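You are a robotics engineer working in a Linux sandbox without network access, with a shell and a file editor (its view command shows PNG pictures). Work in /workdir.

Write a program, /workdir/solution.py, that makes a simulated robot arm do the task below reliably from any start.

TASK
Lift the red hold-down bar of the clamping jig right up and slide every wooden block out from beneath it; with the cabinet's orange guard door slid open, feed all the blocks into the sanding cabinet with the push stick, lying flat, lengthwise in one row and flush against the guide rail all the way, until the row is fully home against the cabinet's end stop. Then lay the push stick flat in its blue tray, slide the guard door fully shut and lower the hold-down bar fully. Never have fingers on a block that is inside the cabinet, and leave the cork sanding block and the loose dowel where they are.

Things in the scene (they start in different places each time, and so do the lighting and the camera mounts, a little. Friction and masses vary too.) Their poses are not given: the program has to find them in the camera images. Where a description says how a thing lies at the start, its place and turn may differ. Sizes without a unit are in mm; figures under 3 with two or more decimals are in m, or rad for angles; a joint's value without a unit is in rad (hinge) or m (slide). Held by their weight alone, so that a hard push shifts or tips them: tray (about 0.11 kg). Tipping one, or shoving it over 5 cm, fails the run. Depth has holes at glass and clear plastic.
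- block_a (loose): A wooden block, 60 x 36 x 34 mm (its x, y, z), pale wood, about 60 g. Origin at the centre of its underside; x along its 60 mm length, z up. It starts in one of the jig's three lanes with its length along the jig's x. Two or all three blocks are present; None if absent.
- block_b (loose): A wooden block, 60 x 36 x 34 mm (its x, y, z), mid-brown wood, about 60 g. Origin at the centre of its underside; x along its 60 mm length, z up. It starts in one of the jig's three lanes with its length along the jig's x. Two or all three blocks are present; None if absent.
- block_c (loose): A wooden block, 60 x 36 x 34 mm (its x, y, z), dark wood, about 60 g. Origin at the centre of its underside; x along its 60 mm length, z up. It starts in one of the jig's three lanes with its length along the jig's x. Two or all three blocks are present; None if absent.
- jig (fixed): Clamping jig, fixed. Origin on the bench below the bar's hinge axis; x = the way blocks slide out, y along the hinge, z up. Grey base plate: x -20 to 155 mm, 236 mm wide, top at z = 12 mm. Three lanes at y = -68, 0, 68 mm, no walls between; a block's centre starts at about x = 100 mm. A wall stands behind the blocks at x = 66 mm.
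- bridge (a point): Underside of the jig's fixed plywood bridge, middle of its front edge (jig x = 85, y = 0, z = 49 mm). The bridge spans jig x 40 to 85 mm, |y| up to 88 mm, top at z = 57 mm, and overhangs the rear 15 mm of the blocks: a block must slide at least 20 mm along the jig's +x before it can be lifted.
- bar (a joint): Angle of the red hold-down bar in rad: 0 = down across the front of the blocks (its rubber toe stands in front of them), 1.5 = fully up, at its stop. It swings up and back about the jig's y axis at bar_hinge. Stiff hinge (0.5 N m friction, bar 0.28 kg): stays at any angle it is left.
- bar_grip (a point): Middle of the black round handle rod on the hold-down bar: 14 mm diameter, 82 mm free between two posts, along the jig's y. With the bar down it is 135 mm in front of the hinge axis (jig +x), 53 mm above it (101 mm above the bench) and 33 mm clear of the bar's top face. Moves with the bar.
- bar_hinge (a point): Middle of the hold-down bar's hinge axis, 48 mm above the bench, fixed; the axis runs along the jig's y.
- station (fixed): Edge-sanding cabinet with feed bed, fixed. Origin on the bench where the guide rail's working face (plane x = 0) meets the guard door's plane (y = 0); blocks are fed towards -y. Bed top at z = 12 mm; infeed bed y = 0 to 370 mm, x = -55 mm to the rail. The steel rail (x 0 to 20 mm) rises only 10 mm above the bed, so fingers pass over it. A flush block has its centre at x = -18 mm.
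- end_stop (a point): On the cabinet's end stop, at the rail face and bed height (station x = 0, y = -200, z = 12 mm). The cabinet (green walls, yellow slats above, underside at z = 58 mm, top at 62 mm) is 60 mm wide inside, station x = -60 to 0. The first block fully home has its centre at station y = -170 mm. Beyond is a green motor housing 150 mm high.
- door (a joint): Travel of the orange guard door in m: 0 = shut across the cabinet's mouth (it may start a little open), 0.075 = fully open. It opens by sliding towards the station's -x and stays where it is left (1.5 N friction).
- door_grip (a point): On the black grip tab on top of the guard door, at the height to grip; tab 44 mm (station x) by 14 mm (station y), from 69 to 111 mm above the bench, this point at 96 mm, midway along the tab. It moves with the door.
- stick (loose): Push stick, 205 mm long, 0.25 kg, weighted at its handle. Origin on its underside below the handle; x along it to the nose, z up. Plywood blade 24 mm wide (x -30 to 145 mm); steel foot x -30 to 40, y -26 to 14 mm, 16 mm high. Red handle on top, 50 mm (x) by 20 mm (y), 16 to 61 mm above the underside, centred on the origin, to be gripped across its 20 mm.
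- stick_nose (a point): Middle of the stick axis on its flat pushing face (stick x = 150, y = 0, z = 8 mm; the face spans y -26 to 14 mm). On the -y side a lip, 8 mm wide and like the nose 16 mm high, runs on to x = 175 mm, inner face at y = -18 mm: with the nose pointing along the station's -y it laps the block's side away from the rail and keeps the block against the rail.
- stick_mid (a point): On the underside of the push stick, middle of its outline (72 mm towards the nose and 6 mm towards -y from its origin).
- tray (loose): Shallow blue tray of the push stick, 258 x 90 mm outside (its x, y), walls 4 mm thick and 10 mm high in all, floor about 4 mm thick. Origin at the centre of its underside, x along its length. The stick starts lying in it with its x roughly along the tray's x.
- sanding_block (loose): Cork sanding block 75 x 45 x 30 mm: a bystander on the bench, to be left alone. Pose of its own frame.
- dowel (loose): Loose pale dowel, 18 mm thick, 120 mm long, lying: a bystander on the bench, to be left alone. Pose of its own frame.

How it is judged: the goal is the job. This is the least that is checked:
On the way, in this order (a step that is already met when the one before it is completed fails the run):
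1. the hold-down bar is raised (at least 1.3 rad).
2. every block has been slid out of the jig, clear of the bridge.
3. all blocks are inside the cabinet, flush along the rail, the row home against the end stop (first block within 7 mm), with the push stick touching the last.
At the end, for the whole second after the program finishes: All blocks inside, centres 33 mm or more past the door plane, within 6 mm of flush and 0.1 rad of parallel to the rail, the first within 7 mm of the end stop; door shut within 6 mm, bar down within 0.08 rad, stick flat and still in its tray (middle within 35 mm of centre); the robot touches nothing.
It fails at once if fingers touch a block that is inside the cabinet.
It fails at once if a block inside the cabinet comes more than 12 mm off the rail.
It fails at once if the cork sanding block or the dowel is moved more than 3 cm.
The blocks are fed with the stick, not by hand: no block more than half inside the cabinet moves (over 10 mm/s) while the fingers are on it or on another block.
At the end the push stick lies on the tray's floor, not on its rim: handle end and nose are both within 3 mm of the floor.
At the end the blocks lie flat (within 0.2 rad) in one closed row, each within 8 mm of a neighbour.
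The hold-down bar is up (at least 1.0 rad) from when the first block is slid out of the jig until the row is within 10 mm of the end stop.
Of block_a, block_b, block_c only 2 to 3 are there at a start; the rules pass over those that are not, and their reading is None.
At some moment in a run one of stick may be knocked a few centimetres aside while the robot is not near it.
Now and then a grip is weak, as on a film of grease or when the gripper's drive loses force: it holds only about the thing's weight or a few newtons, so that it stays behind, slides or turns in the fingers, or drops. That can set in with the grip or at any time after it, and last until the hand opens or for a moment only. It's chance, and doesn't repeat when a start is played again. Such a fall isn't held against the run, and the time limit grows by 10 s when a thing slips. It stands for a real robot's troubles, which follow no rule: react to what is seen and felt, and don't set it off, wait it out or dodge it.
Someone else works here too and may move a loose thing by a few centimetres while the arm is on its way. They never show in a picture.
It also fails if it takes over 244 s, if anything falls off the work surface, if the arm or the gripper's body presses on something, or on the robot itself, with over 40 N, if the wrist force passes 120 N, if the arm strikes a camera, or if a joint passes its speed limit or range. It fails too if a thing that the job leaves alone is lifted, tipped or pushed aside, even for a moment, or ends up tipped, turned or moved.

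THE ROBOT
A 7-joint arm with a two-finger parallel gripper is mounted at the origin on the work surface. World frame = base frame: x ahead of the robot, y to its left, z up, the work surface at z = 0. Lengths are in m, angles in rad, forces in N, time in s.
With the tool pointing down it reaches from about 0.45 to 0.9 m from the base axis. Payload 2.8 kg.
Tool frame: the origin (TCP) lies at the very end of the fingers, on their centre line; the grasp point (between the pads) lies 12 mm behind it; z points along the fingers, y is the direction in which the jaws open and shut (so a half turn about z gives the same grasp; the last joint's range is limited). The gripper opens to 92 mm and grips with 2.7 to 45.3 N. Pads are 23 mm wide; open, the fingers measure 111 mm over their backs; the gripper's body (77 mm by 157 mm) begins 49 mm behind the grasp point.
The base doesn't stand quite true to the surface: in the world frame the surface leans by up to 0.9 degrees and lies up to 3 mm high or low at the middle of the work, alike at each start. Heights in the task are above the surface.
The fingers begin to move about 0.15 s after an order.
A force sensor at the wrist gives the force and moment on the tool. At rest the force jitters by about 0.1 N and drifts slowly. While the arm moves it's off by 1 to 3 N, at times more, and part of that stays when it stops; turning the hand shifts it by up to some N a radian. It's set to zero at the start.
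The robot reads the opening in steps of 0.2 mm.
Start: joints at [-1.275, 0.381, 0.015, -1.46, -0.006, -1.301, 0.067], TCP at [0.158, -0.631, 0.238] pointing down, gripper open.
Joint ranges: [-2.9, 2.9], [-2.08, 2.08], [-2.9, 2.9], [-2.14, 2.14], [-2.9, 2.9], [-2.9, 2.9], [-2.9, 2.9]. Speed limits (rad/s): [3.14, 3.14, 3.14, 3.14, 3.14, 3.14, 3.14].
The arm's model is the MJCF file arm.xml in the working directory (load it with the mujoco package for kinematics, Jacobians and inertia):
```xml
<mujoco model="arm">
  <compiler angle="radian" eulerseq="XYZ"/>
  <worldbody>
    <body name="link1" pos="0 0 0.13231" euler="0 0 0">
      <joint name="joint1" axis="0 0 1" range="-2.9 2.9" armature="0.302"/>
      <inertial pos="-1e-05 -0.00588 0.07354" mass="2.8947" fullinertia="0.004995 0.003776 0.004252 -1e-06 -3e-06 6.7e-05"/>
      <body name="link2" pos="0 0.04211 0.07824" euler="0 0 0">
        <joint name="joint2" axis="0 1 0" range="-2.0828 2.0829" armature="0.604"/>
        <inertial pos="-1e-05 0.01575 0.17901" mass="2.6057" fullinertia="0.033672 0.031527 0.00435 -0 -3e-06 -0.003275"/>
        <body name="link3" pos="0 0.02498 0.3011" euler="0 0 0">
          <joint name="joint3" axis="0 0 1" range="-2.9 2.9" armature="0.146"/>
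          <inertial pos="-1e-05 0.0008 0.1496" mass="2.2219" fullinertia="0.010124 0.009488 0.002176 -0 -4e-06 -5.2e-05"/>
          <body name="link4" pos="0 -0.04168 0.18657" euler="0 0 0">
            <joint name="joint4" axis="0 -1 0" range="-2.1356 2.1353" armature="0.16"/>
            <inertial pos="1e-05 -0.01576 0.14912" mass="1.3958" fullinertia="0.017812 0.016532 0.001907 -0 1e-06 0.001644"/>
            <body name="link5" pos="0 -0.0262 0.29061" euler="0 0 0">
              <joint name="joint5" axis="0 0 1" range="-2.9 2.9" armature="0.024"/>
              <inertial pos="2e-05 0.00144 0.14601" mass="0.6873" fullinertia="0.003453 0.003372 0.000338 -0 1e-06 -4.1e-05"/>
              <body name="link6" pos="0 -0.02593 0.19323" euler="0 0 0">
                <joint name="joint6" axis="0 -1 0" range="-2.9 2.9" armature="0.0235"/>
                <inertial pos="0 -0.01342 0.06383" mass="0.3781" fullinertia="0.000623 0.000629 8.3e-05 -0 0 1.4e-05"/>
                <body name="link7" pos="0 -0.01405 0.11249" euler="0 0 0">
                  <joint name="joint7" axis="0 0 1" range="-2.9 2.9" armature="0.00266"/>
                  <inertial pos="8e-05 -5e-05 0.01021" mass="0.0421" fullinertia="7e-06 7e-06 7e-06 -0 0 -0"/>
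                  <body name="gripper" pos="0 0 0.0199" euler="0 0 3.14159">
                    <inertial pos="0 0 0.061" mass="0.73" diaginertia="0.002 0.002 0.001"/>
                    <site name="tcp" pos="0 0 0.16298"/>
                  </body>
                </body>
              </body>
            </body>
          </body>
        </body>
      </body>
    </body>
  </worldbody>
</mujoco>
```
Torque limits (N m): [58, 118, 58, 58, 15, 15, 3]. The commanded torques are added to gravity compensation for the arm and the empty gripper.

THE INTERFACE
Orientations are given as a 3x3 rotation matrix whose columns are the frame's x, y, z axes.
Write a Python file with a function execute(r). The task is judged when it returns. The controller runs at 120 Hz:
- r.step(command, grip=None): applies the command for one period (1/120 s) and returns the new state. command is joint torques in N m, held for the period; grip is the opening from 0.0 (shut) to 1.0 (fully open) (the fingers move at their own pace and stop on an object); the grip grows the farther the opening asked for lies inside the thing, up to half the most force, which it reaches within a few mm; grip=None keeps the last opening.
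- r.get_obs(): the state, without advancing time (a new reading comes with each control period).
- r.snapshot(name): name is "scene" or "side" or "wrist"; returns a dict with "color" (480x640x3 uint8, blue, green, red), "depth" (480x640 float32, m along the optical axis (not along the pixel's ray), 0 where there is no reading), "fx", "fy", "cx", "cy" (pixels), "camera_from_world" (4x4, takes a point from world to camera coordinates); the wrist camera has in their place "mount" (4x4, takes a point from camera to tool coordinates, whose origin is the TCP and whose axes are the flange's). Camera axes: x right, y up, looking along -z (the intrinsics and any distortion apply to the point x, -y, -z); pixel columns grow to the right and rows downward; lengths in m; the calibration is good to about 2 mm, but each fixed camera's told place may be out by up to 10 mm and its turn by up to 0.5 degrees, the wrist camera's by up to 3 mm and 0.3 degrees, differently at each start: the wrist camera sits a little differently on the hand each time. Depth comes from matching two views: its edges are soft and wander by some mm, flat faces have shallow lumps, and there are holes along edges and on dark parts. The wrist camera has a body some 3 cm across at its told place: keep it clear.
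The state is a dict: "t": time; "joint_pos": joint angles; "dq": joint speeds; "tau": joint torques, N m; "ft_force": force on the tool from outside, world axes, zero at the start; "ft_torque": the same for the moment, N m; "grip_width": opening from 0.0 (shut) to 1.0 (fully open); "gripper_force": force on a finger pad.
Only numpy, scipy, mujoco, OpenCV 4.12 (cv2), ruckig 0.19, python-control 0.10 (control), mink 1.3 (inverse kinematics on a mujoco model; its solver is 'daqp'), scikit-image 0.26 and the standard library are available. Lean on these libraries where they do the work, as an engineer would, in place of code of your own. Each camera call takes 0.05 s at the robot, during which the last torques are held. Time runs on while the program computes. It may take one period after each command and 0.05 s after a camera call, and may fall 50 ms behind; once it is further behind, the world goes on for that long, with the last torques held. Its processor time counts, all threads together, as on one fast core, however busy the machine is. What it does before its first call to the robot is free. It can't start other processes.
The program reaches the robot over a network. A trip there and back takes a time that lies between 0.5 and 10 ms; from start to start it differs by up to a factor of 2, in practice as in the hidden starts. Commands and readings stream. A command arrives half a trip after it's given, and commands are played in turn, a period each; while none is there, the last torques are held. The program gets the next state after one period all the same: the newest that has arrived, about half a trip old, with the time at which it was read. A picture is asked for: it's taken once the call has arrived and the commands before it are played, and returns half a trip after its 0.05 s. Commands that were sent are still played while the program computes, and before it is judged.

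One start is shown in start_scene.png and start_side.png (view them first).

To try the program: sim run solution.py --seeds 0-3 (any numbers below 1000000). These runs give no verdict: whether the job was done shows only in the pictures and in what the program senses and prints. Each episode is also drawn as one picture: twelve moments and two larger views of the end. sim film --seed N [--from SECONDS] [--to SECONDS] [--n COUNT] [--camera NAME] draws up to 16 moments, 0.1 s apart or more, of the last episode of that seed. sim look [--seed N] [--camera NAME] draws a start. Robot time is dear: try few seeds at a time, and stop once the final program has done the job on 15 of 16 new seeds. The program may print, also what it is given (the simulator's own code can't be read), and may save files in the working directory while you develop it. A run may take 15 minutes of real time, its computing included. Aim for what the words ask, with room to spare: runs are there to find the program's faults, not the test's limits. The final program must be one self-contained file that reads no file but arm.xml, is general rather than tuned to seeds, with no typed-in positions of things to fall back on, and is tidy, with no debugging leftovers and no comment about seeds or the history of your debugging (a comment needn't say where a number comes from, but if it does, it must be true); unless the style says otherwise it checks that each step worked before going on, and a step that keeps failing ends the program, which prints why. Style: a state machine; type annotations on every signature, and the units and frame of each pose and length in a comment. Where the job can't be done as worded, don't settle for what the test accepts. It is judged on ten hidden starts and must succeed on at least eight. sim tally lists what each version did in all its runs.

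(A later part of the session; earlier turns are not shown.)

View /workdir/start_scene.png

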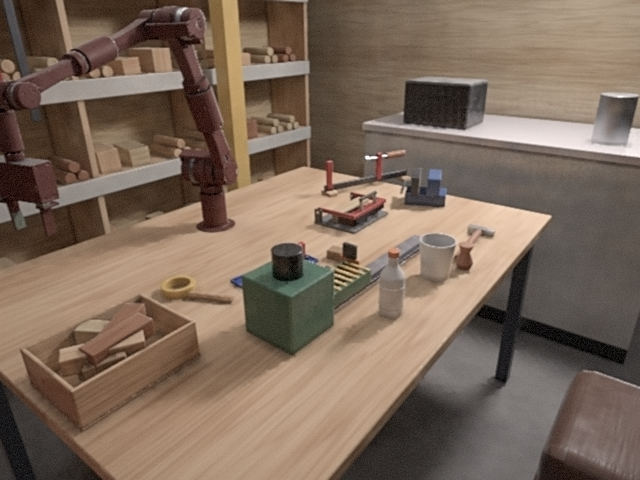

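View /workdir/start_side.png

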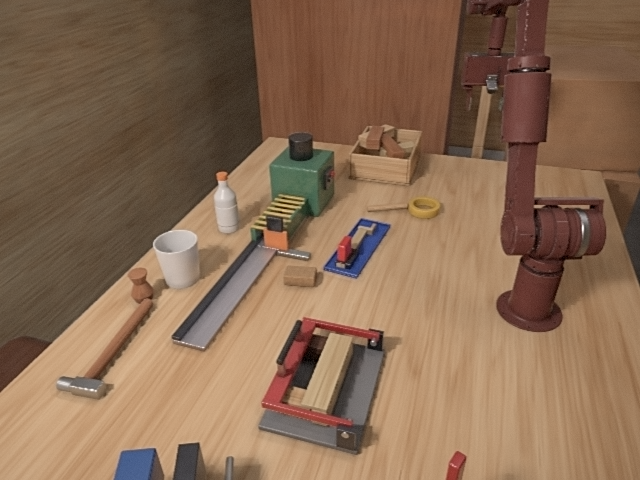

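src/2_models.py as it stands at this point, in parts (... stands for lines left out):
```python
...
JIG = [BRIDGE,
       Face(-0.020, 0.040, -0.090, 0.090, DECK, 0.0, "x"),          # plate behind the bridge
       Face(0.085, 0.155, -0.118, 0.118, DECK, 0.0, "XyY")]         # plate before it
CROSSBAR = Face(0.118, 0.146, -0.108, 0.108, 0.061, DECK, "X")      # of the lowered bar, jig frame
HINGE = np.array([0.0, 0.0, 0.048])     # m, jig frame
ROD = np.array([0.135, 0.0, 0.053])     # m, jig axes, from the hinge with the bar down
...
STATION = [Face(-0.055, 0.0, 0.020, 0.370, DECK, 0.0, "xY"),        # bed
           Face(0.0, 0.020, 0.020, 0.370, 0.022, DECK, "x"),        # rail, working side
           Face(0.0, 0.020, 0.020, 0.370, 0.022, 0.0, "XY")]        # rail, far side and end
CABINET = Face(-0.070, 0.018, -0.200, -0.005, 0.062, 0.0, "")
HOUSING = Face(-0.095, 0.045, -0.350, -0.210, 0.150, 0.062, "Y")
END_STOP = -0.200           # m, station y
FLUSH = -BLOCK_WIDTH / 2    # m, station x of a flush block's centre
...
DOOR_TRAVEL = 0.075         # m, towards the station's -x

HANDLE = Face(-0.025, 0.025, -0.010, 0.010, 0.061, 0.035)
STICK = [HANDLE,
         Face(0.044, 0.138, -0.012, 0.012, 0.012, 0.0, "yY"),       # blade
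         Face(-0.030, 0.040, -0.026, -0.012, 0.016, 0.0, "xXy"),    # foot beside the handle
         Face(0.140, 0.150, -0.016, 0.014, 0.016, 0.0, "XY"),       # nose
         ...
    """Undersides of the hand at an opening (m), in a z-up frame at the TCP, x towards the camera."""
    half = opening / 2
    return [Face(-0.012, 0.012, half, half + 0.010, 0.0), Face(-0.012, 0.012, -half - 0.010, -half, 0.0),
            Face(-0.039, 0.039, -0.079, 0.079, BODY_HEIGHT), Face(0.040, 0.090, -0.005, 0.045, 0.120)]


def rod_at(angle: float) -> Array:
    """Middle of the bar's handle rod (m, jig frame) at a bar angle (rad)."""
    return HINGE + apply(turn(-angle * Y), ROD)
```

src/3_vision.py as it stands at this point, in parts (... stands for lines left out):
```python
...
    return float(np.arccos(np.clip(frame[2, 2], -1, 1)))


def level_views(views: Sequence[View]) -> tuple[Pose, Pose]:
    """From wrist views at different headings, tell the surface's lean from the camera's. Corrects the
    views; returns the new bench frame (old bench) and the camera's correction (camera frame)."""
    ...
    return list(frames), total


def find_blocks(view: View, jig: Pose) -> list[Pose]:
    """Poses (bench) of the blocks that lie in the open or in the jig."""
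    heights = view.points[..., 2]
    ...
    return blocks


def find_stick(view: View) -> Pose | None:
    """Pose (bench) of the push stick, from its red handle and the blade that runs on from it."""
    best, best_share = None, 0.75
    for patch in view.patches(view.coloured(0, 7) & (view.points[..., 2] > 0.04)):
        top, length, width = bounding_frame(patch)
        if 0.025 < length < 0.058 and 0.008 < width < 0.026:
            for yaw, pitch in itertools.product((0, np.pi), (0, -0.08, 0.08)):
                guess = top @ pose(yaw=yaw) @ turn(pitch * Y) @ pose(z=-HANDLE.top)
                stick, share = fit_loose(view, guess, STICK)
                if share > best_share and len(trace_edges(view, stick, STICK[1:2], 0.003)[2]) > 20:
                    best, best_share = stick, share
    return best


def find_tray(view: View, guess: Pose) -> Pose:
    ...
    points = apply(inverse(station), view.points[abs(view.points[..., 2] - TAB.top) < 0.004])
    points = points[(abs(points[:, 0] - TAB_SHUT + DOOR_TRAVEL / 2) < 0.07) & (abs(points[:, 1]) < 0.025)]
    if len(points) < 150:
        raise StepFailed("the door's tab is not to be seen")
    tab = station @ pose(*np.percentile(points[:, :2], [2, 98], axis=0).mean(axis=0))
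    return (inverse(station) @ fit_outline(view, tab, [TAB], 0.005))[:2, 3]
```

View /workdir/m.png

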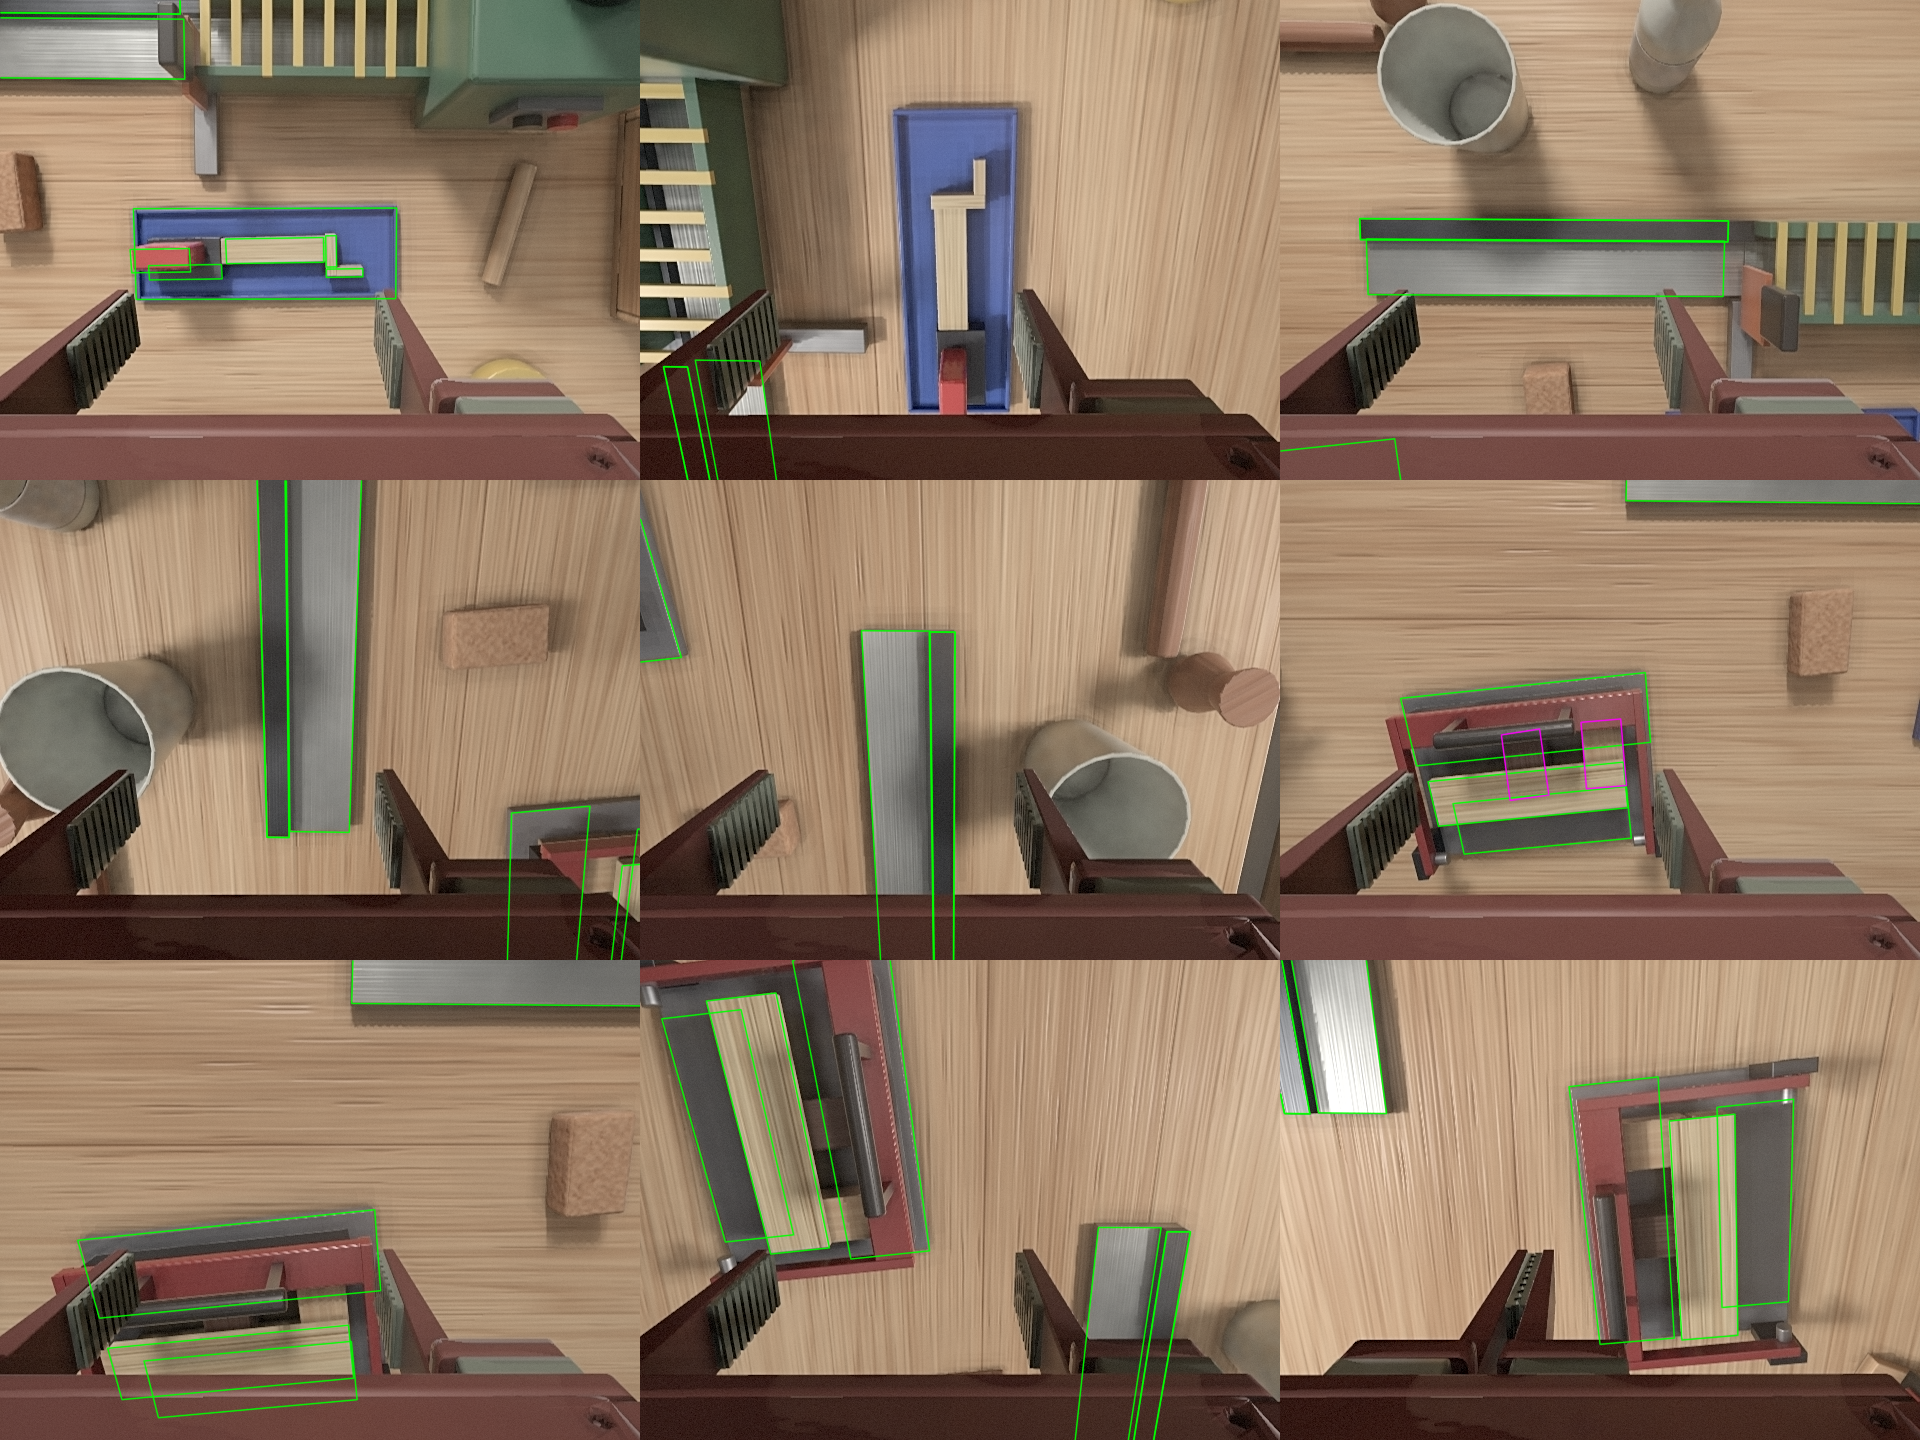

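```bash
cd /workdir; python - <<'E'
s=open('src/2_models.py').read()
s=s.replace("-0.012, 0.012, 0.012, 0.0, \"yY\"","-0.012, 0.012, 0.014, 0.0, \"yY\"").replace("Face(-0.095, 0.045, -0.350, -0.210","Face(-0.100, 0.050, -0.350, -0.200").replace("0.040, 0.090, -0.005, 0.045","0.040, 0.090, -0.045, 0.005").replace("0.118, 0.146,","0.118, 0.148,").replace("Face(-0.070, 0.018,","Face(-0.068, 0.020,")
open('src/2_models.py','w').write(s)
s=open('src/3_vision.py').read()
a=s.index("def find_blocks");b=s.index("def find_stick")
s=s[:a]+'''def under_bridge(block: Pose, jig: Pose) -> bool:
    """Whether a block (bench) is too near the bridge of the jig (bench) to be lifted."""
    x, y, _ = (inverse(jig) @ block)[:3, 3]
    return bool(BRIDGE.x0 < x < BRIDGE.x1 + BLOCK_LENGTH / 2 + 0.008 and abs(y) < BRIDGE.y1 + BLOCK_WIDTH / 2)


def find_blocks(view: View, jig: Pose) -> list[Pose]:
    """Poses (bench) of the blocks that lie in the open or in the jig."""
    heights = view.points[..., 2]
    blocks = []
    for patch in view.patches((heights > 0.027) & (heights < 0.0535)):
        top, length, width = bounding_frame(patch)
        if not 0.022 < width < 0.040 or top[2, 3] < BLOCK_HEIGHT - 0.002:
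            continue
        x, y, _ = apply(inverse(jig), patch).T
        if abs(x.min() - BRIDGE.x1) < 0.008 and under_bridge(top, jig):
            block = jig @ pose(x.max() - BLOCK_LENGTH / 2, y.mean(), DECK)
            for reach in (0.008, 0.004, 0.003):
                block = fit_outline(view, block, BLOCK, reach)
            blocks.append(block)
        elif length > 0.042:
            count = round(length / BLOCK_LENGTH)        # blocks that touch make one patch
            for along in (np.arange(count) - (count - 1) / 2) * (length + 0.006) / count:
                block, share = fit_loose(view, top @ pose(along, 0, -BLOCK_HEIGHT), BLOCK)
                if share > 0.8:
                    blocks.append(levelled(block, BLOCK_HEIGHT) if tilt_of(block) < 0.08 else block)
    return blocks


def find_row(view: View, station: Pose) -> Array:
    """Points (m, station frame) on the tops of the blocks along the rail, also between the slats."""
    points = cv2.transform(view.points, inverse(station)[:3])
    x, y, z = cv2.split(points)
    tops = (abs(x + 0.028) < 0.027) & (y > END_STOP) & (y < 0.370) & (abs(z - DECK - BLOCK_HEIGHT) < 0.004)
    points = points[cv2.morphologyEx(tops.astype(np.uint8), cv2.MORPH_OPEN, np.ones((5, 5))) > 0]
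    if len(points) < 200:
        raise StepFailed("the row of blocks is not to be seen")
    return points


'''+s[b:]
s=s.replace('''def level_views''','''def levelled(frame: Pose, pivot: float = 0.0) -> Pose:
    """A frame (bench) set upright about the point pivot (m) up its z axis."""
    return pose(*apply(frame, pivot * Z), yaw_of(frame)) @ pose(z=-pivot)


def level_views''')
s=s.replace('''    best, best_share = None, 0.75
''','').replace('''            for yaw, pitch in itertools.product((0, np.pi), (0, -0.08, 0.08)):''','''            for pitch, yaw in itertools.product((0, -0.08, 0.08), (0, np.pi)):''').replace('''share > best_share and len(trace_edges(view, stick, STICK[1:2], 0.003)[2]) > 20:
                    best, best_share = stick, share
    return best
''','''share > 0.85 and len(trace_edges(view, stick, STICK[1:], 0.003)[2]) > 25:
                    return levelled(stick, HANDLE.top) if tilt_of(stick) < 0.025 else stick
    return None
''')
open('src/3_vision.py','w').write(s)
E
cat > src/4_map.py <<'E'
# ---------------------------------------------------------------- keeping clear

class HeightMap:
    """How high (m, bench z) things stand over each cell of the bench."""

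    CELL = 0.004                    # m
    CORNER = np.array([-0.1, -0.9])     # m, bench x and y of the first cell
    SHAPE = (320, 450)              # cells along x and y
    TALL = 0.09                     # m, bench z; higher than any loose thing of the job

    def __init__(self, overview: View) -> None:
        self.seen = np.maximum(self.rasterise(overview), 0)
        self.kept = np.zeros(self.SHAPE, np.float32)    # fixed or tall, whatever later views show

    def cells(self, x: Array, y: Array) -> tuple[Array, Array]:
        """Indices of the cells at x, y (m, bench)."""
        return tuple(np.clip(((value - corner) / self.CELL).astype(int), 0, size - 1)
                     for value, corner, size in zip((x, y), self.CORNER, self.SHAPE))

    def rasterise(self, view: View) -> Array:
        points = view.points[view.smooth & (view.points[..., 2] < 0.22)]    # the arm starts higher
        heights = np.full(self.SHAPE, -1, np.float32)
        np.maximum.at(heights, self.cells(points[:, 0], points[:, 1]), points[:, 2])
        return heights

    def update(self, view: View) -> None:
        heights = self.rasterise(view)
        self.seen = np.where(heights > -1, np.maximum(heights, 0), self.seen)
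        self.kept = np.maximum(self.kept, heights * (heights > self.TALL))

    def covered(self, frame: Pose, face: Face, grow: float = 0.0) -> Array:
        """Mask of the cells under a face, grown by grow (m), of a thing at a pose (bench)."""
        rows, columns = self.cells(*apply(frame, face.corners(grow)).T[:2])
        return cv2.fillConvexPoly(np.zeros(self.SHAPE, np.uint8), np.c_[columns, rows].astype(np.int32), 1) > 0

    def add(self, frame: Pose, faces: Sequence[Face]) -> None:
        """Enter the faces of a fixed thing at a pose (bench)."""
        for face in faces:
            self.kept = np.maximum(self.kept, np.float32(face.top) * self.covered(frame, face))

    def remove(self, frame: Pose, face: Face) -> None:
        """Forget what has moved away from above a face of a thing at a pose (bench)."""
        mask = self.covered(frame, face, 0.008)
        self.seen[mask] = 0
        self.kept[mask & (self.kept > self.TALL)] = 0

    def lowest(self, outline: Array, margin: float) -> Callable[[Array], Array]:
        """A function from places (x, y, yaw: m, rad, bench) to the TCP heights (m, bench) at which each
        point of an outline (m, z-up frame at the TCP) meets something within margin (m) of it."""
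        size = 2 * round(margin / self.CELL) + 1
        heights = cv2.dilate(np.maximum(self.seen, self.kept), np.ones((size, size)))
        flat = outline[:, 0] + 1j * outline[:, 1]

        def lookup(places: Array) -> Array:
            spots = places[..., :1] + 1j * places[..., 1:2] + np.exp(1j * places[..., 2:]) * flat
            return heights[self.cells(spots.real, spots.imag)] - outline[:, 2]
        return lookup


def place_of(tool: Pose) -> Array:
    """x, y (m) and yaw (rad) of a tool pose (bench)."""
    return np.array([tool[0, 3], tool[1, 3], wrist_heading(tool)])


def hand_points(opening: float, pitch: float) -> Array:
    """Points (m, z-up frame at the TCP) at most pitch (m) apart under the hand at an opening (m)."""
    return np.vstack([face.grid(pitch) for face in hand_outline(opening)])


def plan_carry(heights: HeightMap, start: Pose, goal: Pose, load: Array) -> Path:
    """A level path between two tool poses (bench) for a load (m, points under it, tool frame).
    It goes round things rather than over them, so that the load stays low."""
    first, last = place_of(start), place_of(goal)
    attitude = pose(yaw=-first[2]) @ shifted(start, -start[:3, 3])
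    lookup = heights.lowest(np.vstack([apply(attitude, load), hand_points(BLOCK_WIDTH, 0.025)]), 0.008)

    def places(bends: Array, s: Array) -> Array:
        """Cubic curves at progress s; bends (m, m, rad, twice) shift their inner control points."""
        s = s[:, None]
        return ((1 - s) * first + s * last
                + 3 * s * (1 - s) * ((1 - s) * bends[..., None, :3] + s * bends[..., None, 3:]))

    def cost(bends: Array) -> Array:
        curves = places(bends.T, np.linspace(0, 1, 36))
        needed = lookup(curves)
        length = np.linalg.norm(np.diff(curves, axis=1) * [1, 1, 0.1], axis=2).sum(axis=1)
        too_near = np.maximum(0.41 - np.linalg.norm(curves[..., :2], axis=2), 0).mean(axis=1)
        return (needed.max(axis=(1, 2)) + 2 * needed[..., :len(load)].max(axis=2).mean(axis=1)
                + 0.1 * length + 5 * too_near)

    bends = differential_evolution(cost, [(-0.2, 0.2), (-0.2, 0.2), (-1, 1)] * 2, x0=np.zeros(6), maxiter=20,
                                   popsize=8, tol=0, polish=False, vectorized=True, updating="deferred", rng=0).x
    height = max(lookup(places(bends, np.linspace(0, 1, 120))).max() + 0.010, goal[2, 3])   # m, bench z

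    def path(s: float) -> Pose:
        x, y, yaw = places(bends, np.array([s]))[0]
        return pose(x, y, height, yaw) @ attitude
    return path


E
cat > src/5_job.py <<'E'
# ---------------------------------------------------------------- the job

class State(enum.Enum):
    SURVEY = enum.auto()
    RAISE_BAR = enum.auto()
    CHOOSE_BLOCK = enum.auto()
    TAKE_BLOCK = enum.auto()
    LAY_BLOCK = enum.auto()
    OPEN_DOOR = enum.auto()
    TAKE_STICK = enum.auto()
    FEED = enum.auto()
    STOW_STICK = enum.auto()
    CHECK_ROW = enum.auto()
    SHUT_DOOR = enum.auto()
    LOWER_BAR = enum.auto()
    CHECK_STICK = enum.auto()
    DONE = enum.auto()


MOST_FAILURES = 4           # of one state in a row
MOST_VISITS = 14            # of one state in all
BUMP = 25.0                 # N, ends a move that should touch nothing
BLOCK_GRIP = 0.016          # m, block z of the TCP: the fingers pass over the rail
STICK_GRIP = hand(0.004, 0.0, 0.028)    # tool pose in the stick frame
FIRST_SLOT, SLOT_PITCH = 0.056, 0.064   # m, station y: where blocks are laid, well outside the cabinet
FEED_YAW = -np.pi / 2       # rad, station frame: x along the feed
LOOK_HEIGHT = 0.235         # m, bench z of the TCP for a wide view, above the raised bar


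def viewpoint(frame: Pose, x: float, y: float, height: float, yaw: float = 0.0) -> Pose:
    """Tool pose (bench) at a height (m) and yaw (rad) in a frame (bench), from which the wrist
    camera has the place x, y (m, that frame) in free view ahead of the fingers."""
    return frame @ pose(x, y, height, yaw) @ hand(0.0, 0.02, 0.0)


class Job:
    """The state machine. Each state's method does its step, checks it and names the next state."""

    jig: Pose               # bench
    station: Pose           # bench
    tray: Pose              # bench, x towards the stick's nose
    stick: Pose             # bench, where it was last seen or felt
    block: Pose             # bench, likewise, of the block being moved
    heights: HeightMap

    def __init__(self, robot: Any) -> None:
        self.robot = robot
        self.arm = Arm(robot)
        self.camera_fix = np.eye(4)     # true pose of the wrist camera in its told frame
        self.held = np.eye(4)           # pose of the held thing in the tool frame
        self.count = 0                  # blocks in this job
        self.row: list[float] = []      # m, station y of the blocks that lie ready at the rail
        self.row_rear = 0.0             # m, station y of the row's rear face
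        self.row_home = False
        self.closed_up = False

    def run(self) -> None:
        # state: (its step, the state from which to try again)
        steps: dict[State, tuple[Callable[[], State], State]] = {
            State.SURVEY: (self.survey, State.SURVEY),
            State.RAISE_BAR: (self.raise_bar, State.RAISE_BAR),
            State.CHOOSE_BLOCK: (self.choose_block, State.CHOOSE_BLOCK),
            State.TAKE_BLOCK: (self.take_block, State.CHOOSE_BLOCK),
            State.LAY_BLOCK: (self.lay_block, State.CHOOSE_BLOCK),
            State.OPEN_DOOR: (self.open_door, State.OPEN_DOOR),
            State.TAKE_STICK: (self.take_stick, State.TAKE_STICK),
            State.FEED: (self.feed, State.TAKE_STICK),
            State.STOW_STICK: (self.stow_stick, State.CHECK_STICK),
            State.CHECK_STICK: (self.check_stick, State.CHECK_STICK),
            State.CHECK_ROW: (self.check_row, State.TAKE_STICK),
            State.SHUT_DOOR: (self.shut_door, State.SHUT_DOOR),
            State.LOWER_BAR: (self.lower_bar, State.LOWER_BAR),
        }
        failures: Counter[State] = Counter()
        visits: Counter[State] = Counter()
        state = State.SURVEY
        while state is not State.DONE:
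            step, retry = steps[state]
            visits[state] += 1
            if visits[state] > MOST_VISITS:
                print(f"Giving up: the job keeps coming back to {state.name}.")
                return
            try:
                following = step()
                failures[state] = 0
            except StepFailed as why:
                print(f"{self.arm.time:.1f} s: {state.name} failed: {why}.")
                self.back_off()
                failures[state] += 1
                if failures[state] >= MOST_FAILURES:
                    print(f"Giving up: {state.name} failed {MOST_FAILURES} times in a row.")
                    return
                following = retry
            state = following
        self.arm.rest()
        print(f"{self.arm.time:.1f} s: done, {self.count} blocks fed.")

    # ---- skills

    def picture(self) -> View:
        """A wrist view with the arm at rest."""
        self.arm.hold(0.2)
        self.arm.rest()
        tool, opening = self.arm.tool(), self.arm.width
        shot = self.robot.snapshot("wrist")
        view = View(shot, tool @ shot["mount"] @ self.camera_fix)
        view.hide_hand(tool, opening)
        return view

    def look(self, tool: Pose) -> View:
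        """A wrist view from a tool pose (bench), with the hand empty."""
        self.travel(tool, JAW_SPAN)
        view = self.picture()
        self.heights.update(view)
        return view

    def go(self, tool: Pose, speed: float = 0.35, limit: float = BUMP) -> None:
        """Move straight to a tool pose (bench) at up to speed (m/s), meeting less than limit (N)."""
        if np.abs(tool - self.arm.target).max() > 1e-4:
            self.arm.tare()
            if self.arm.move(tool, speed, lambda: np.linalg.norm(self.arm.force()) > limit):
                raise StepFailed("the hand met something on its way")

    def travel(self, tool: Pose, opening: float) -> None:
        """Take the empty hand over everything to a tool pose (bench), with an opening (m)."""
        start = self.arm.target
        lookup = self.heights.lowest(hand_points(JAW_SPAN, 0.02), 0.020)
        cruise = lookup(np.linspace(place_of(start), place_of(tool), 50)).max() + 0.025     # m, bench z
        self.go(shifted(start, max(cruise - start[2, 3], 0) * Z))
        self.arm.opening = opening
        self.go(shifted(tool, max(cruise - tool[2, 3], 0) * Z))
        if abs(self.arm.width - opening) > 0.002:
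            self.arm.grip(opening)
        self.go(tool)

    def press(self, tool: Pose, force: float, speed: float = 0.015) -> bool:
        """Move slowly (m/s) towards a tool pose (bench); True if a force (N) against it came first."""
        way = tool[:3, 3] - self.arm.target[:3, 3]
        way /= np.linalg.norm(way)
        self.arm.hold(0.1)
        self.arm.tare()
        return self.arm.move(tool, speed, lambda: -self.arm.force() @ way > force)

    def grasp(self, tool: Pose, thickness: float, spare: float, name: str) -> None:
        """Come down to a tool pose (bench), open by spare (m) more than a thickness (m), and grip."""
        self.travel(shifted(tool, 0.05 * Z), thickness + spare)
        self.go(tool, 0.08, 10.0)
        if abs(self.arm.grip(0.0) - thickness) > 0.004:
            raise StepFailed(f"the fingers did not close on the {name}")

    def release(self, spare: float) -> None:
        """Open by spare (m) and rise clear of the thing."""
        self.arm.relax()
        self.arm.grip(min(self.arm.width + spare, JAW_SPAN))
        self.arm.move(shifted(self.arm.target, 0.05 * Z))

    def back_off(self) -> None:
        """After a failed step: let go of whatever is in the hand and rise."""
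        self.arm.hold(0.2)
        if self.arm.opening < JAW_SPAN or self.arm.target[2, 3] < LOOK_HEIGHT:
            self.release(0.016)

    def lost(self, thickness: float) -> bool:
        """Whether a thing of a thickness (m) has left the fingers."""
        return self.arm.width < thickness - 0.006

    def held_pose(self) -> Pose:
        """Pose (bench) of the held thing."""
        return self.arm.tool() @ self.held

    def holding_at(self, thing: Pose) -> Pose:
        """The tool pose (bench) that puts the held thing at a pose (bench)."""
        return thing @ inverse(self.held)

    def slipped(self, faces: Sequence[Face], thickness: float) -> bool:
        """See how the thing of a thickness (m) sits in the fingers now; True if it has shifted."""
        view = self.picture()
        tool = self.arm.tool()
        for pitch in (0.0, -0.15, 0.15, -0.3, 0.3, -0.45):      # rad, about the jaws' axis
            thing, share = fit_loose(view, tool @ turn(pitch * Y) @ self.held, faces)
            if share > 0.85:
                break
        if share <= 0.85 or self.lost(thickness):
            raise StepFailed("the thing has slipped out of the fingers")
        seen = inverse(tool) @ thing
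        # The jaws leave it only to slide in their plane and to turn about their axis.
        pitch = np.arctan2(-seen[2, 0], seen[0, 0])
        held = pose(seen[0, 3], 0.0, seen[2, 3]) @ turn(pitch * Y) @ turn(np.pi * X)
        change = inverse(self.held) @ held
        shift = np.linalg.norm(change[:3, 3]) > 0.005 or tilt_of(change) > 0.06
        self.held = held if shift or faces is STICK else self.held @ pose(*change[:3, 3])
        return bool(shift)

    def carry(self, goal: Pose, faces: Sequence[Face], outline: Face, thickness: float) -> bool:
        """Lift the held thing of a thickness (m) and carry it to above a pose (bench).
        True if it shifted in the fingers on the way."""
        start = self.held_pose()
        self.arm.rest()
        path = plan_carry(self.heights, self.holding_at(levelled(start)), self.holding_at(goal),
                          apply(self.held, outline.grid(0.016) * [1, 1, 0]))
        self.go(path(0.0), 0.15)
        if self.slipped(faces, thickness):
            self.press(self.holding_at(start), 5.0, 0.04)
            raise StepFailed("the thing shifted in the fingers as it was lifted")
        self.arm.tare()
        if self.arm.follow(path, 0.25, lambda: self.lost(thickness) or np.linalg.norm(self.arm.force()) > BUMP):
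            raise StepFailed("the thing dropped" if self.lost(thickness) else "the thing struck something")
        return self.slipped(faces, thickness)

    # ---- finding the things

    def survey(self) -> State:
        """Find everything roughly with a fixed camera, then exactly with the wrist camera."""
        self.arm.rest()
        shot = self.robot.snapshot("side")
        overview = View(shot, inverse(shot["camera_from_world"] @ self.arm.bench))
        overview.shift(inverse(overview.surface(0.004)))
        self.heights = HeightMap(overview)
        jig = search_bench("jig", shape_evidence(overview, 0.008), JIG + [CROSSBAR])
        station = search_bench("station", shape_evidence(overview, 0.008), STATION + [HOUSING])
        tray = search_bench("tray", tray_evidence(overview, 0.025), [TRAY])
        twist = wrist_twist(tray)
        self.tray = tray @ pose(yaw=wrap(twist - FEED_YAW / 2, np.pi) + FEED_YAW / 2 - twist)
        self.stick = self.tray @ pose(*-STICK_MID)

        views = []
        for tool in (viewpoint(station, -0.12, 0.04, LOOK_HEIGHT, FEED_YAW),
                     viewpoint(station, -0.04, 0.28, 0.20, FEED_YAW),
                     viewpoint(station, -0.04, 0.20, 0.20),
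                     viewpoint(jig, 0.06, 0.0, LOOK_HEIGHT),
                     viewpoint(jig, 0.10, -0.02, LOOK_HEIGHT, np.pi / 2)):
            self.travel(tool, JAW_SPAN)
            views.append(self.picture())
        bench, lean_fix = level_views(views)
        self.arm.set_bench(bench)
        self.camera_fix = self.camera_fix @ lean_fix
        yaws = np.radians(np.arange(-4, 4.1, 1))
        station, _ = search(shape_evidence(views[2], 0.004), STATION, station, 0.05, 0.004, yaws)
        jig, _ = search(shape_evidence(views[3], 0.004), JIG + [CROSSBAR], jig, 0.04, 0.003, 2 * yaws)
        (self.jig, self.station), place_fix = register(views, [jig, station], [JIG, STATION])
        self.camera_fix = self.camera_fix @ place_fix
        for view in views:
            self.heights.update(view)
        self.heights.add(self.jig, JIG)
        self.heights.add(self.station, STATION + [CABINET, HOUSING])
        return State.RAISE_BAR

    # ---- the hold-down bar

    def see_bar(self, expected: float) -> float:
        """Look at the bar, thought to be at an angle (rad); returns its angle (rad)."""
        self.travel(viewpoint(self.jig, 0.04 + 0.06 * np.cos(expected), -0.02, LOOK_HEIGHT, np.pi / 2), JAW_SPAN)
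        angle = find_bar_angle(self.picture(), self.jig)
        self.map_bar(angle)
        return angle

    def map_bar(self, angle: float) -> None:
        """Enter the bar at an angle (rad) in the height map."""
        x, _, z = rod_at(angle)
        front = 0.150 * np.cos(angle) + 0.036 * np.sin(angle)       # m, jig x of the toe
        self.heights.remove(self.jig, Face(-0.06, 0.16, -0.11, 0.11, 0.0))
        self.heights.add(self.jig, JIG + [Face(min(x, 0) - 0.01, front, CROSSBAR.y0, CROSSBAR.y1, z + 0.012)])

    def swing_bar(self, goal: float) -> None:
        """Swing the bar against its stop at an angle (rad). The round rod turns in the fingers."""
        start = self.see_bar(BAR_UP - goal)
        if abs(start - goal) < 0.03:
            return
        sense = np.sign(goal - start)

        def tool_at(angle: float) -> Pose:
            return self.jig @ hand(*(rod_at(angle) - 0.018 * Z), np.pi / 2)

        def angle_now() -> float:
            x, _, z = (inverse(self.jig) @ self.arm.target)[:3, 3] + 0.018 * Z - HINGE
            return float(np.arctan2(z, x) - np.arctan2(ROD[2], ROD[0]))

        def swing(first: float, last: float, speed: float, limit: float) -> bool:
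            """From one angle to another (rad) at speed (m/s); True if cut short by limit (N) or a slip."""
            return self.arm.follow(
                lambda s: tool_at(first + s * (last - first)), speed,
                lambda: self.lost(ROD_DIAMETER) or np.linalg.norm(self.arm.force()) > limit)

        self.grasp(tool_at(start), ROD_DIAMETER, 0.022, "bar's handle")
        self.arm.tare()
        if not swing(start, goal - 0.03 * sense, 0.12, 35.0):
            swing(goal - 0.03 * sense, goal + 0.025 * sense, 0.015, 16.0)
        reached = angle_now()
        self.release(0.022)
        self.map_bar(reached)
        angle = self.see_bar(reached)
        if abs(angle - goal) > 0.03:
            raise StepFailed(f"the bar stands at {angle:.2f} rad")

    def raise_bar(self) -> State:
        self.swing_bar(BAR_UP)
        return State.CHOOSE_BLOCK

    def lower_bar(self) -> State:
        self.swing_bar(0.0)
        self.closed_up = True
        return State.CHECK_STICK

    # ---- the blocks

    def sort_blocks(self, view: View) -> list[Pose]:
        """Note which blocks in a view of the bed lie ready at the rail; returns the others (bench)."""
        self.row, others = [], []
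        for block in find_blocks(view, self.jig):
            local = inverse(self.station) @ block
            x, y, z = local[:3, 3]
            if (abs(x - FLUSH) < 0.003 and 0.0 < y < FIRST_SLOT + 3.2 * SLOT_PITCH and abs(z - DECK) < 0.004
                    and abs(wrap(yaw_of(local) - FEED_YAW, np.pi)) < 0.06 and tilt_of(local) < 0.08):
                self.row.append(float(y))
            elif not under_bridge(block, self.jig):
                others.append(block)
        return others

    def look_at_bed(self) -> View:
        return self.look(viewpoint(self.station, -0.05, 0.14, 0.17))

    def choose_block(self) -> State:
        """Pick the next block to move: one that has gone astray, else one from the jig."""
        blocks = self.sort_blocks(self.look_at_bed()) if self.count else []
        if self.count and len(self.row) >= self.count:
            return State.OPEN_DOOR
        if not blocks:
            blocks = find_blocks(self.look(viewpoint(self.jig, 0.115, 0.0, 0.17)), self.jig)
            blocks = [block for block in blocks if not self.in_row(block)]
        if not self.count:
            if len(blocks) not in (2, 3):
                raise StepFailed(f"{len(blocks)} blocks are to be seen in the jig")
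            self.count = len(blocks)
        if not blocks:
            x, y, _ = (inverse(self.station) @ self.block)[:3, 3]
            blocks = find_blocks(self.look(viewpoint(self.station, x, y, LOOK_HEIGHT)), self.jig)
            blocks = [block for block in blocks if not self.in_row(block)]
        if not blocks:
            raise StepFailed("a block is missing")
        self.block = min(blocks, key=lambda block: (under_bridge(block, self.jig),
                                                    np.linalg.norm((block - self.station)[:2, 3])))
        return State.TAKE_BLOCK

    def in_row(self, block: Pose) -> bool:
        """Whether a block (bench) is one of those that lie ready."""
        x, y, _ = (inverse(self.station) @ block)[:3, 3]
        return any(np.hypot(x - FLUSH, y - slot) < 0.015 for slot in self.row)

    def take_block(self) -> State:
        """Grip the block across its width and, in the jig, slide it out from under the bridge."""
        if apply(inverse(self.station) @ self.block, BLOCK[0].corners())[:, 1].min() < 0.003 \
                and abs((inverse(self.station) @ self.block)[0, 3] - FLUSH) < 0.04:
            raise StepFailed("a block lies askew in the cabinet's mouth, where fingers must not go")
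        in_jig = under_bridge(self.block, self.jig)
        self.heights.remove(self.block, BLOCK[0])
        lookup = self.heights.lowest(hand_points(BLOCK_WIDTH + 0.016, 0.006), 0.0)

        def awkwardness(option: tuple[Pose, float]) -> float:
            block, along = option       # bench; m, block x
            tool = block @ hand(along, 0.0, BLOCK_GRIP)
            overlap = max(lookup(place_of(tool)).max() + 0.002 - tool[2, 3], 0.0)       # m
            return 100 * overlap + 10 * abs(along - 0.004) + 0.1 * abs(wrist_twist(tool))

        along = 0.004
        if not in_jig:
            ends = [block for block in (self.block, self.block @ pose(yaw=np.pi)) if abs(wrist_twist(block)) < 2.2]
            self.block, along = min(itertools.product(ends, (0.004, -0.006, 0.012, -0.018, 0.020)), key=awkwardness)
        self.grasp(self.block @ hand(along, 0.0, BLOCK_GRIP), BLOCK_WIDTH, 0.016, "block")
        self.held = inverse(hand(along, 0.0, BLOCK_GRIP))
        if in_jig:
            lane = (inverse(self.jig) @ self.block)[1, 3]       # m, jig y
            self.go(self.holding_at(self.jig @ pose(0.135, lane, DECK + 0.0005)), 0.08)
            if self.slipped(BLOCK, BLOCK_WIDTH) or under_bridge(self.held_pose(), self.jig):
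                raise StepFailed("the block stayed behind in the jig")
        return State.LAY_BLOCK

    def lay_block(self) -> State:
        """Lay the block on the bed against the rail, in the free place nearest the cabinet."""
        slot = min(y for y in [FIRST_SLOT] + [y + SLOT_PITCH for y in self.row]     # m, station y
                   if all(abs(y - other) > SLOT_PITCH - 0.002 for other in self.row))

        def at(gap: float, lift: float) -> Pose:
            """The block's pose (bench) a gap (m) off the rail and lift (m) above the bed."""
            return self.station @ pose(FLUSH - gap, slot, DECK + lift, FEED_YAW)

        try:
            self.carry(shifted(at(0.016, 0.008), 0.012 * self.station[:3, 1]), BLOCK, BLOCK[0], BLOCK_WIDTH)
            self.go(self.holding_at(at(0.004, 0.003)), 0.06, 12.0)
            self.press(self.holding_at(at(-0.002, 0.003)), 3.0, 0.012)
            self.arm.relax()
            self.press(shifted(self.arm.target, -0.004 * Z), 4.0)
        finally:
            self.block = self.held_pose()
        self.release(0.016)
        return State.CHOOSE_BLOCK

    # ---- the guard door

    def see_door(self) -> tuple[Array, View]:
        """Middle of the door's tab (m, station x and y), and the view, which shows the row too."""
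        view = self.look(viewpoint(self.station, -0.08, -0.05 if self.row_home else 0.07, 0.19))
        tab = find_tab(view, self.station)
        self.heights.remove(self.station, Face(TAB_SHUT - DOOR_TRAVEL - 0.025, 0.0, -0.01, 0.01, 0.0))
        self.heights.add(self.station @ pose(*tab), [TAB])
        return tab, view

    def slide_door(self, goal: float) -> View:
        """Slide the door against its stop at a travel (m); returns the view that checked it."""
        end = TAB_SHUT - goal       # m, station x
        (x, y), view = self.see_door()
        if abs(x - end) > 0.003:
            sense = np.sign(end - x)
            self.grasp(self.station @ hand(x, y, 0.084), TAB.y1 - TAB.y0, 0.024, "door's tab")
            self.go(self.station @ hand(end - 0.004 * sense, y, 0.084), 0.08, 15.0)
            self.press(self.station @ hand(end + 0.004 * sense, y, 0.084), 6.0)
            self.release(0.024)
            (x, y), view = self.see_door()
        if abs(x - end) > 0.003:
            raise StepFailed(f"the door stands {1000 * (TAB_SHUT - x):.0f} mm open")
        return view

    def open_door(self) -> State:
        self.sort_blocks(self.slide_door(DOOR_TRAVEL))
        if len(self.row) < self.count:
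            self.sort_blocks(self.look_at_bed())
        if len(self.row) < self.count:
            return State.CHOOSE_BLOCK
        self.row_rear = max(self.row) + BLOCK_LENGTH / 2
        return State.TAKE_STICK

    def shut_door(self) -> State:
        self.slide_door(0.0)
        return State.LOWER_BAR

    # ---- the push stick

    def see_stick(self) -> View:
        """Find the stick near where it was last; returns the view that shows it."""
        near = pose(*self.stick[:2, 3], yaw=yaw_of(self.stick))
        x, y, _ = apply(inverse(self.station) @ near, STICK_MID)
        for tool in (near @ hand(0.02, 0.02, 0.18, lean=-0.2), viewpoint(self.station, x, y, LOOK_HEIGHT)):
            view = self.look(tool)
            stick = find_stick(view)
            if stick is not None:
                self.stick = stick
                return view
        raise StepFailed("the push stick is not to be seen upright")

    def in_lane(self) -> bool:
        """Whether the stick lies along the rail, ready to push."""
        local = inverse(self.station) @ self.stick
        return bool(abs(local[0, 3] - FLUSH + 0.004) < 0.010 and abs(wrap(yaw_of(local) - FEED_YAW)) < 0.08
                    and abs(local[2, 3] - DECK) < 0.004)

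    def in_lane_at(self, nose: float, gap: float, lift: float = 0.002) -> Pose:
        """The stick's pose (bench) with its nose at a station y (m), its lip a gap (m) off
        the side of a flush block, and lift (m) above the bed."""
        return self.station @ pose(FLUSH - gap, nose + NOSE[0], DECK + lift, FEED_YAW)

    def take_stick(self) -> State:
        self.see_stick()
        self.grasp(self.stick @ STICK_GRIP, HANDLE_WIDTH, 0.026, "stick's handle")
        self.held = inverse(STICK_GRIP)
        self.heights.remove(self.stick, STICK_OUTLINE)
        return State.STOW_STICK if self.row_home else State.FEED

    def slide_stick(self, stick: Pose, speed: float, limit: float) -> None:
        """Move the held stick to a pose (bench) at up to speed (m/s), meeting less than limit (N)."""
        self.arm.tare()
        if self.arm.move(self.holding_at(stick), speed,
                         lambda: self.lost(HANDLE_WIDTH) or np.linalg.norm(self.arm.force()) > limit):
            raise StepFailed("the stick slipped out" if self.lost(HANDLE_WIDTH) else "the stick is stuck")

    def feed(self) -> State:
        """Lap the last block with the stick's lip and push the row home."""
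        home = END_STOP + self.count * BLOCK_LENGTH     # m, station y of the nose
        try:
            if not self.in_lane():
                behind = max(self.row_rear, 0.04) + 0.008       # m, station y
                shift = self.carry(self.in_lane_at(behind + 0.032, 0.010), STICK, STICK_OUTLINE, HANDLE_WIDTH)
                self.slide_stick(self.in_lane_at(behind, 0.008, 0.004), 0.08, 12.0)
                if shift:
                    self.press(shifted(self.arm.target, -0.006 * Z), 4.0)
                    raise StepFailed("the stick shifted in the fingers")
            lapped = max(self.row_rear, home + 0.012)
            if self.nose() > lapped + 0.012:
                self.slide_stick(self.in_lane_at(self.nose(), 0.007), 0.05, 12.0)
                self.slide_stick(self.in_lane_at(lapped + 0.006, 0.007), 0.08, 12.0)
            self.slide_stick(self.in_lane_at(self.nose(), 0.0), 0.03, 12.0)
            self.row_rear = min(self.row_rear, self.nose())
            self.slide_stick(self.in_lane_at(home + 0.006, 0.0), 0.06, 15.0)
            self.press(self.holding_at(self.in_lane_at(home - 0.008, 0.0)), 7.0, 0.012)
            self.arm.relax()
            shift = self.slipped(STICK, HANDLE_WIDTH)
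        finally:
            self.stick = self.held_pose()
        self.row_rear = self.nose()
        if abs(self.row_rear - home) > 0.004:
            raise StepFailed(f"the row stopped {1000 * (self.row_rear - home):.0f} mm short of home")
        self.row_home = True
        if shift:
            raise StepFailed("the stick shifted in the fingers")
        return State.STOW_STICK

    def nose(self) -> float:
        """Station y (m) of the held stick's nose."""
        return float(apply(inverse(self.station) @ self.held_pose(), NOSE)[1])

    def stow_stick(self) -> State:
        """Draw the stick out of the cabinet and lay it in the middle of its tray."""
        def in_tray(back: float, lift: float) -> Pose:
            """The stick's pose (bench), back (m, tray -x) from its place and lift (m) above it."""
            return self.tray @ pose(-back, 0.0, TRAY_FLOOR + lift) @ pose(*-STICK_MID)

        try:
            if self.in_lane() and self.nose() < 0.06:
                self.slide_stick(self.in_lane_at(self.nose() + 0.003, 0.004), 0.03, BUMP)
                self.slide_stick(self.in_lane_at(0.07, 0.006), 0.15, 15.0)
                if self.slipped(STICK, HANDLE_WIDTH):
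                    raise StepFailed("the stick shifted in the fingers")
            self.carry(in_tray(0.02, 0.04), STICK, STICK_OUTLINE, HANDLE_WIDTH)
            self.tray = find_tray(self.picture(), self.tray)
            self.slide_stick(in_tray(0.0, 0.025), 0.12, 12.0)
            self.slide_stick(in_tray(0.0, 0.004), 0.06, 8.0)
            self.press(self.holding_at(in_tray(0.0, -0.003)), 4.0)
        finally:
            self.stick = self.held_pose()
        self.release(0.026)
        return State.CHECK_STICK

    def check_stick(self) -> State:
        """See that the stick lies on the tray's floor; if not, lay it there again."""
        self.tray = find_tray(self.see_stick(), self.tray)
        local = inverse(self.tray) @ self.stick
        ends = apply(local, [[STICK_OUTLINE.x0, 0, 0], [STICK_OUTLINE.x1, 0, 0]])   # m, tray frame
        corners = apply(local, STICK_OUTLINE.corners())                             # m, tray frame
        if (abs(ends[:, 2] - TRAY_FLOOR).max() > 0.0025 or (abs(corners[:, :2]) > [TRAY.x1, TRAY.y1]).any()
                or np.linalg.norm(apply(local, STICK_MID)[:2]) > 0.025):
            print(f"{self.arm.time:.1f} s: the stick does not lie right in its tray.")
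            return State.TAKE_STICK
        return State.DONE if self.closed_up else State.CHECK_ROW

    def check_row(self) -> State:
        """See through the slats that the row lies home and along the rail."""
        x, y, _ = find_row(self.see_door()[1], self.station).T
        self.row_rear = float(y.max())
        if self.row_rear > END_STOP + self.count * BLOCK_LENGTH + 0.004 or np.percentile(x, 0.5) < -BLOCK_WIDTH - 0.004:
            self.row_home = False
            raise StepFailed("the row does not lie home along the rail")
        return State.SHUT_DOOR


def execute(r: Any) -> None:
    cv2.setNumThreads(1)
    Job(r).run()
E
sed -i 's/^STICK = \[HANDLE,/HANDLE_WIDTH = 0.020        # m, stick y\nSTICK = [HANDLE,/' src/2_models.py
cat > src/dbg.py <<'E'

import pickle as _p, hashlib as _h, traceback as _tb
np.set_printoptions(precision=1,suppress=True,linewidth=200)
def _P(f): return np.r_[f[:3,3]*1e3,np.degrees([yaw_of(f),tilt_of(f)])]
def execute(r):
    cv2.setNumThreads(1)
    shots=[];log=[];ev=[];J=[]
    class R:
        get_obs=staticmethod(r.get_obs)
        def step(s,u,g):
            o=r.step(u,g);a=J[0].arm;log.append(np.r_[o['t'],o['joint_pos'],a.angles-DT*a.speeds,o['ft_force'],o['ft_torque'],o['grip_width']*92,o['gripper_force'],u]);return o
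        def snapshot(s,n):
            x=r.snapshot(n);a=J[0].arm
            shots.append(dict(x,color=x['color'],depth=x['depth'],t=a.time,tool=a.tool(),width=a.width,fix=J[0].camera_fix,name=n));return x
    j=Job(R());J.append(j)
    def L(*a): ev.append(f'{j.arm.time:.1f} '+' '.join(map(str,a)))
    def w(o,n,after):
        f=getattr(o,n) if not isinstance(o,dict) else o[n]
        def g(*a,**k):
            if after is None: L('==',n)
            try: x=f(*a,**k)
            except StepFailed as e:
                if after is None: L('FAIL',e)
                raise
            if after: L(n,after(x,*a))
            return x
        o.__setitem__(n,g) if isinstance(o,dict) else setattr(o,n,g)
    for n in 'survey raise_bar choose_block take_block lay_block open_door take_stick feed stow_stick check_stick check_row shut_door lower_bar'.split(): w(j,n,None)
    S=lambda f:_P(inverse(j.station)@f)
    w(j,'see_bar',lambda x,*a:round(x,3));w(j,'see_door',lambda x,*a:x[0]*1e3)
    w(j,'slipped',lambda x,*a:f'{x} {j.held[:3,3]*1e3} pitch {np.degrees(j.held[2,0]):.1f} at {S(j.held_pose())}')
    w(j,'press',lambda x,*a:f'{x} F{j.arm.force()} tool {S(j.arm.tool())} held {S(j.held_pose())}')
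    w(j,'grasp',lambda x,*a:f"w {j.arm.width*1e3:.1f} f {j.arm.state['gripper_force']:.1f} F{j.arm.force()}")
    G=globals()
    w(G,'find_blocks',lambda x,*a:' '.join(('J'+str(_P(inverse(j.jig)@b))) if under_bridge(b,j.jig) else str(S(b)) for b in x))
    w(G,'find_stick',lambda x,*a:x is not None and f'{_P(x)} tray {_P(inverse(j.tray)@x)}');w(G,'find_tray',lambda x,*a:_P(x))
    w(G,'search',lambda x,*a:f'{_P(x[0])} {x[1]:.2f}');w(G,'register',lambda x,*a:f'{_P(x[0][0])} {_P(x[0][1])} {_P(x[1])}')
    w(G,'find_row',lambda x,*a:f'{np.percentile(x[:,0],[.5,99.5])*1e3} {np.percentile(x[:,1],[0,100])*1e3}')
    w(G,'plan_carry',lambda x,*a:' '.join(str(_P(x(s))[:4]) for s in (0,.5,1)))
    try: j.run()
    finally:
        k=_h.md5(shots[0]['depth'].tobytes()).hexdigest()[:6];print('id',k)
        open(f'data/{k}.txt','w').write('\n'.join(ev)+'\n')
        _p.dump(dict(shots=shots,log=np.array(log),jig=getattr(j,'jig',None),station=getattr(j,'station',None),tray=getattr(j,'tray',None),bench=j.arm.bench,kept=j.heights.kept,seen=j.heights.seen),open(f'data/{k}.pkl','wb'))
E
cat > go.sh <<'E'
#!/bin/bash
cd /workdir; cat src/[0-5]_*.py > solution.py; cat solution.py src/dbg.py > dbg.py
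sim run dbg.py --seeds $1 | tee out.txt | grep -v 'drawn\|printed:'
awk '/^seed [0-9]+:/{s=$2;sub(":","",s)} /^ +id /{system("mv data/"$2".pkl data/s"s".pkl; mv data/"$2".txt data/s"s".txt")}' out.txt; grep drawn out.txt | tail -1
E
chmod +x go.sh; time ./go.sh 0; cat data/s0.txt; df -h . | tail -1
```

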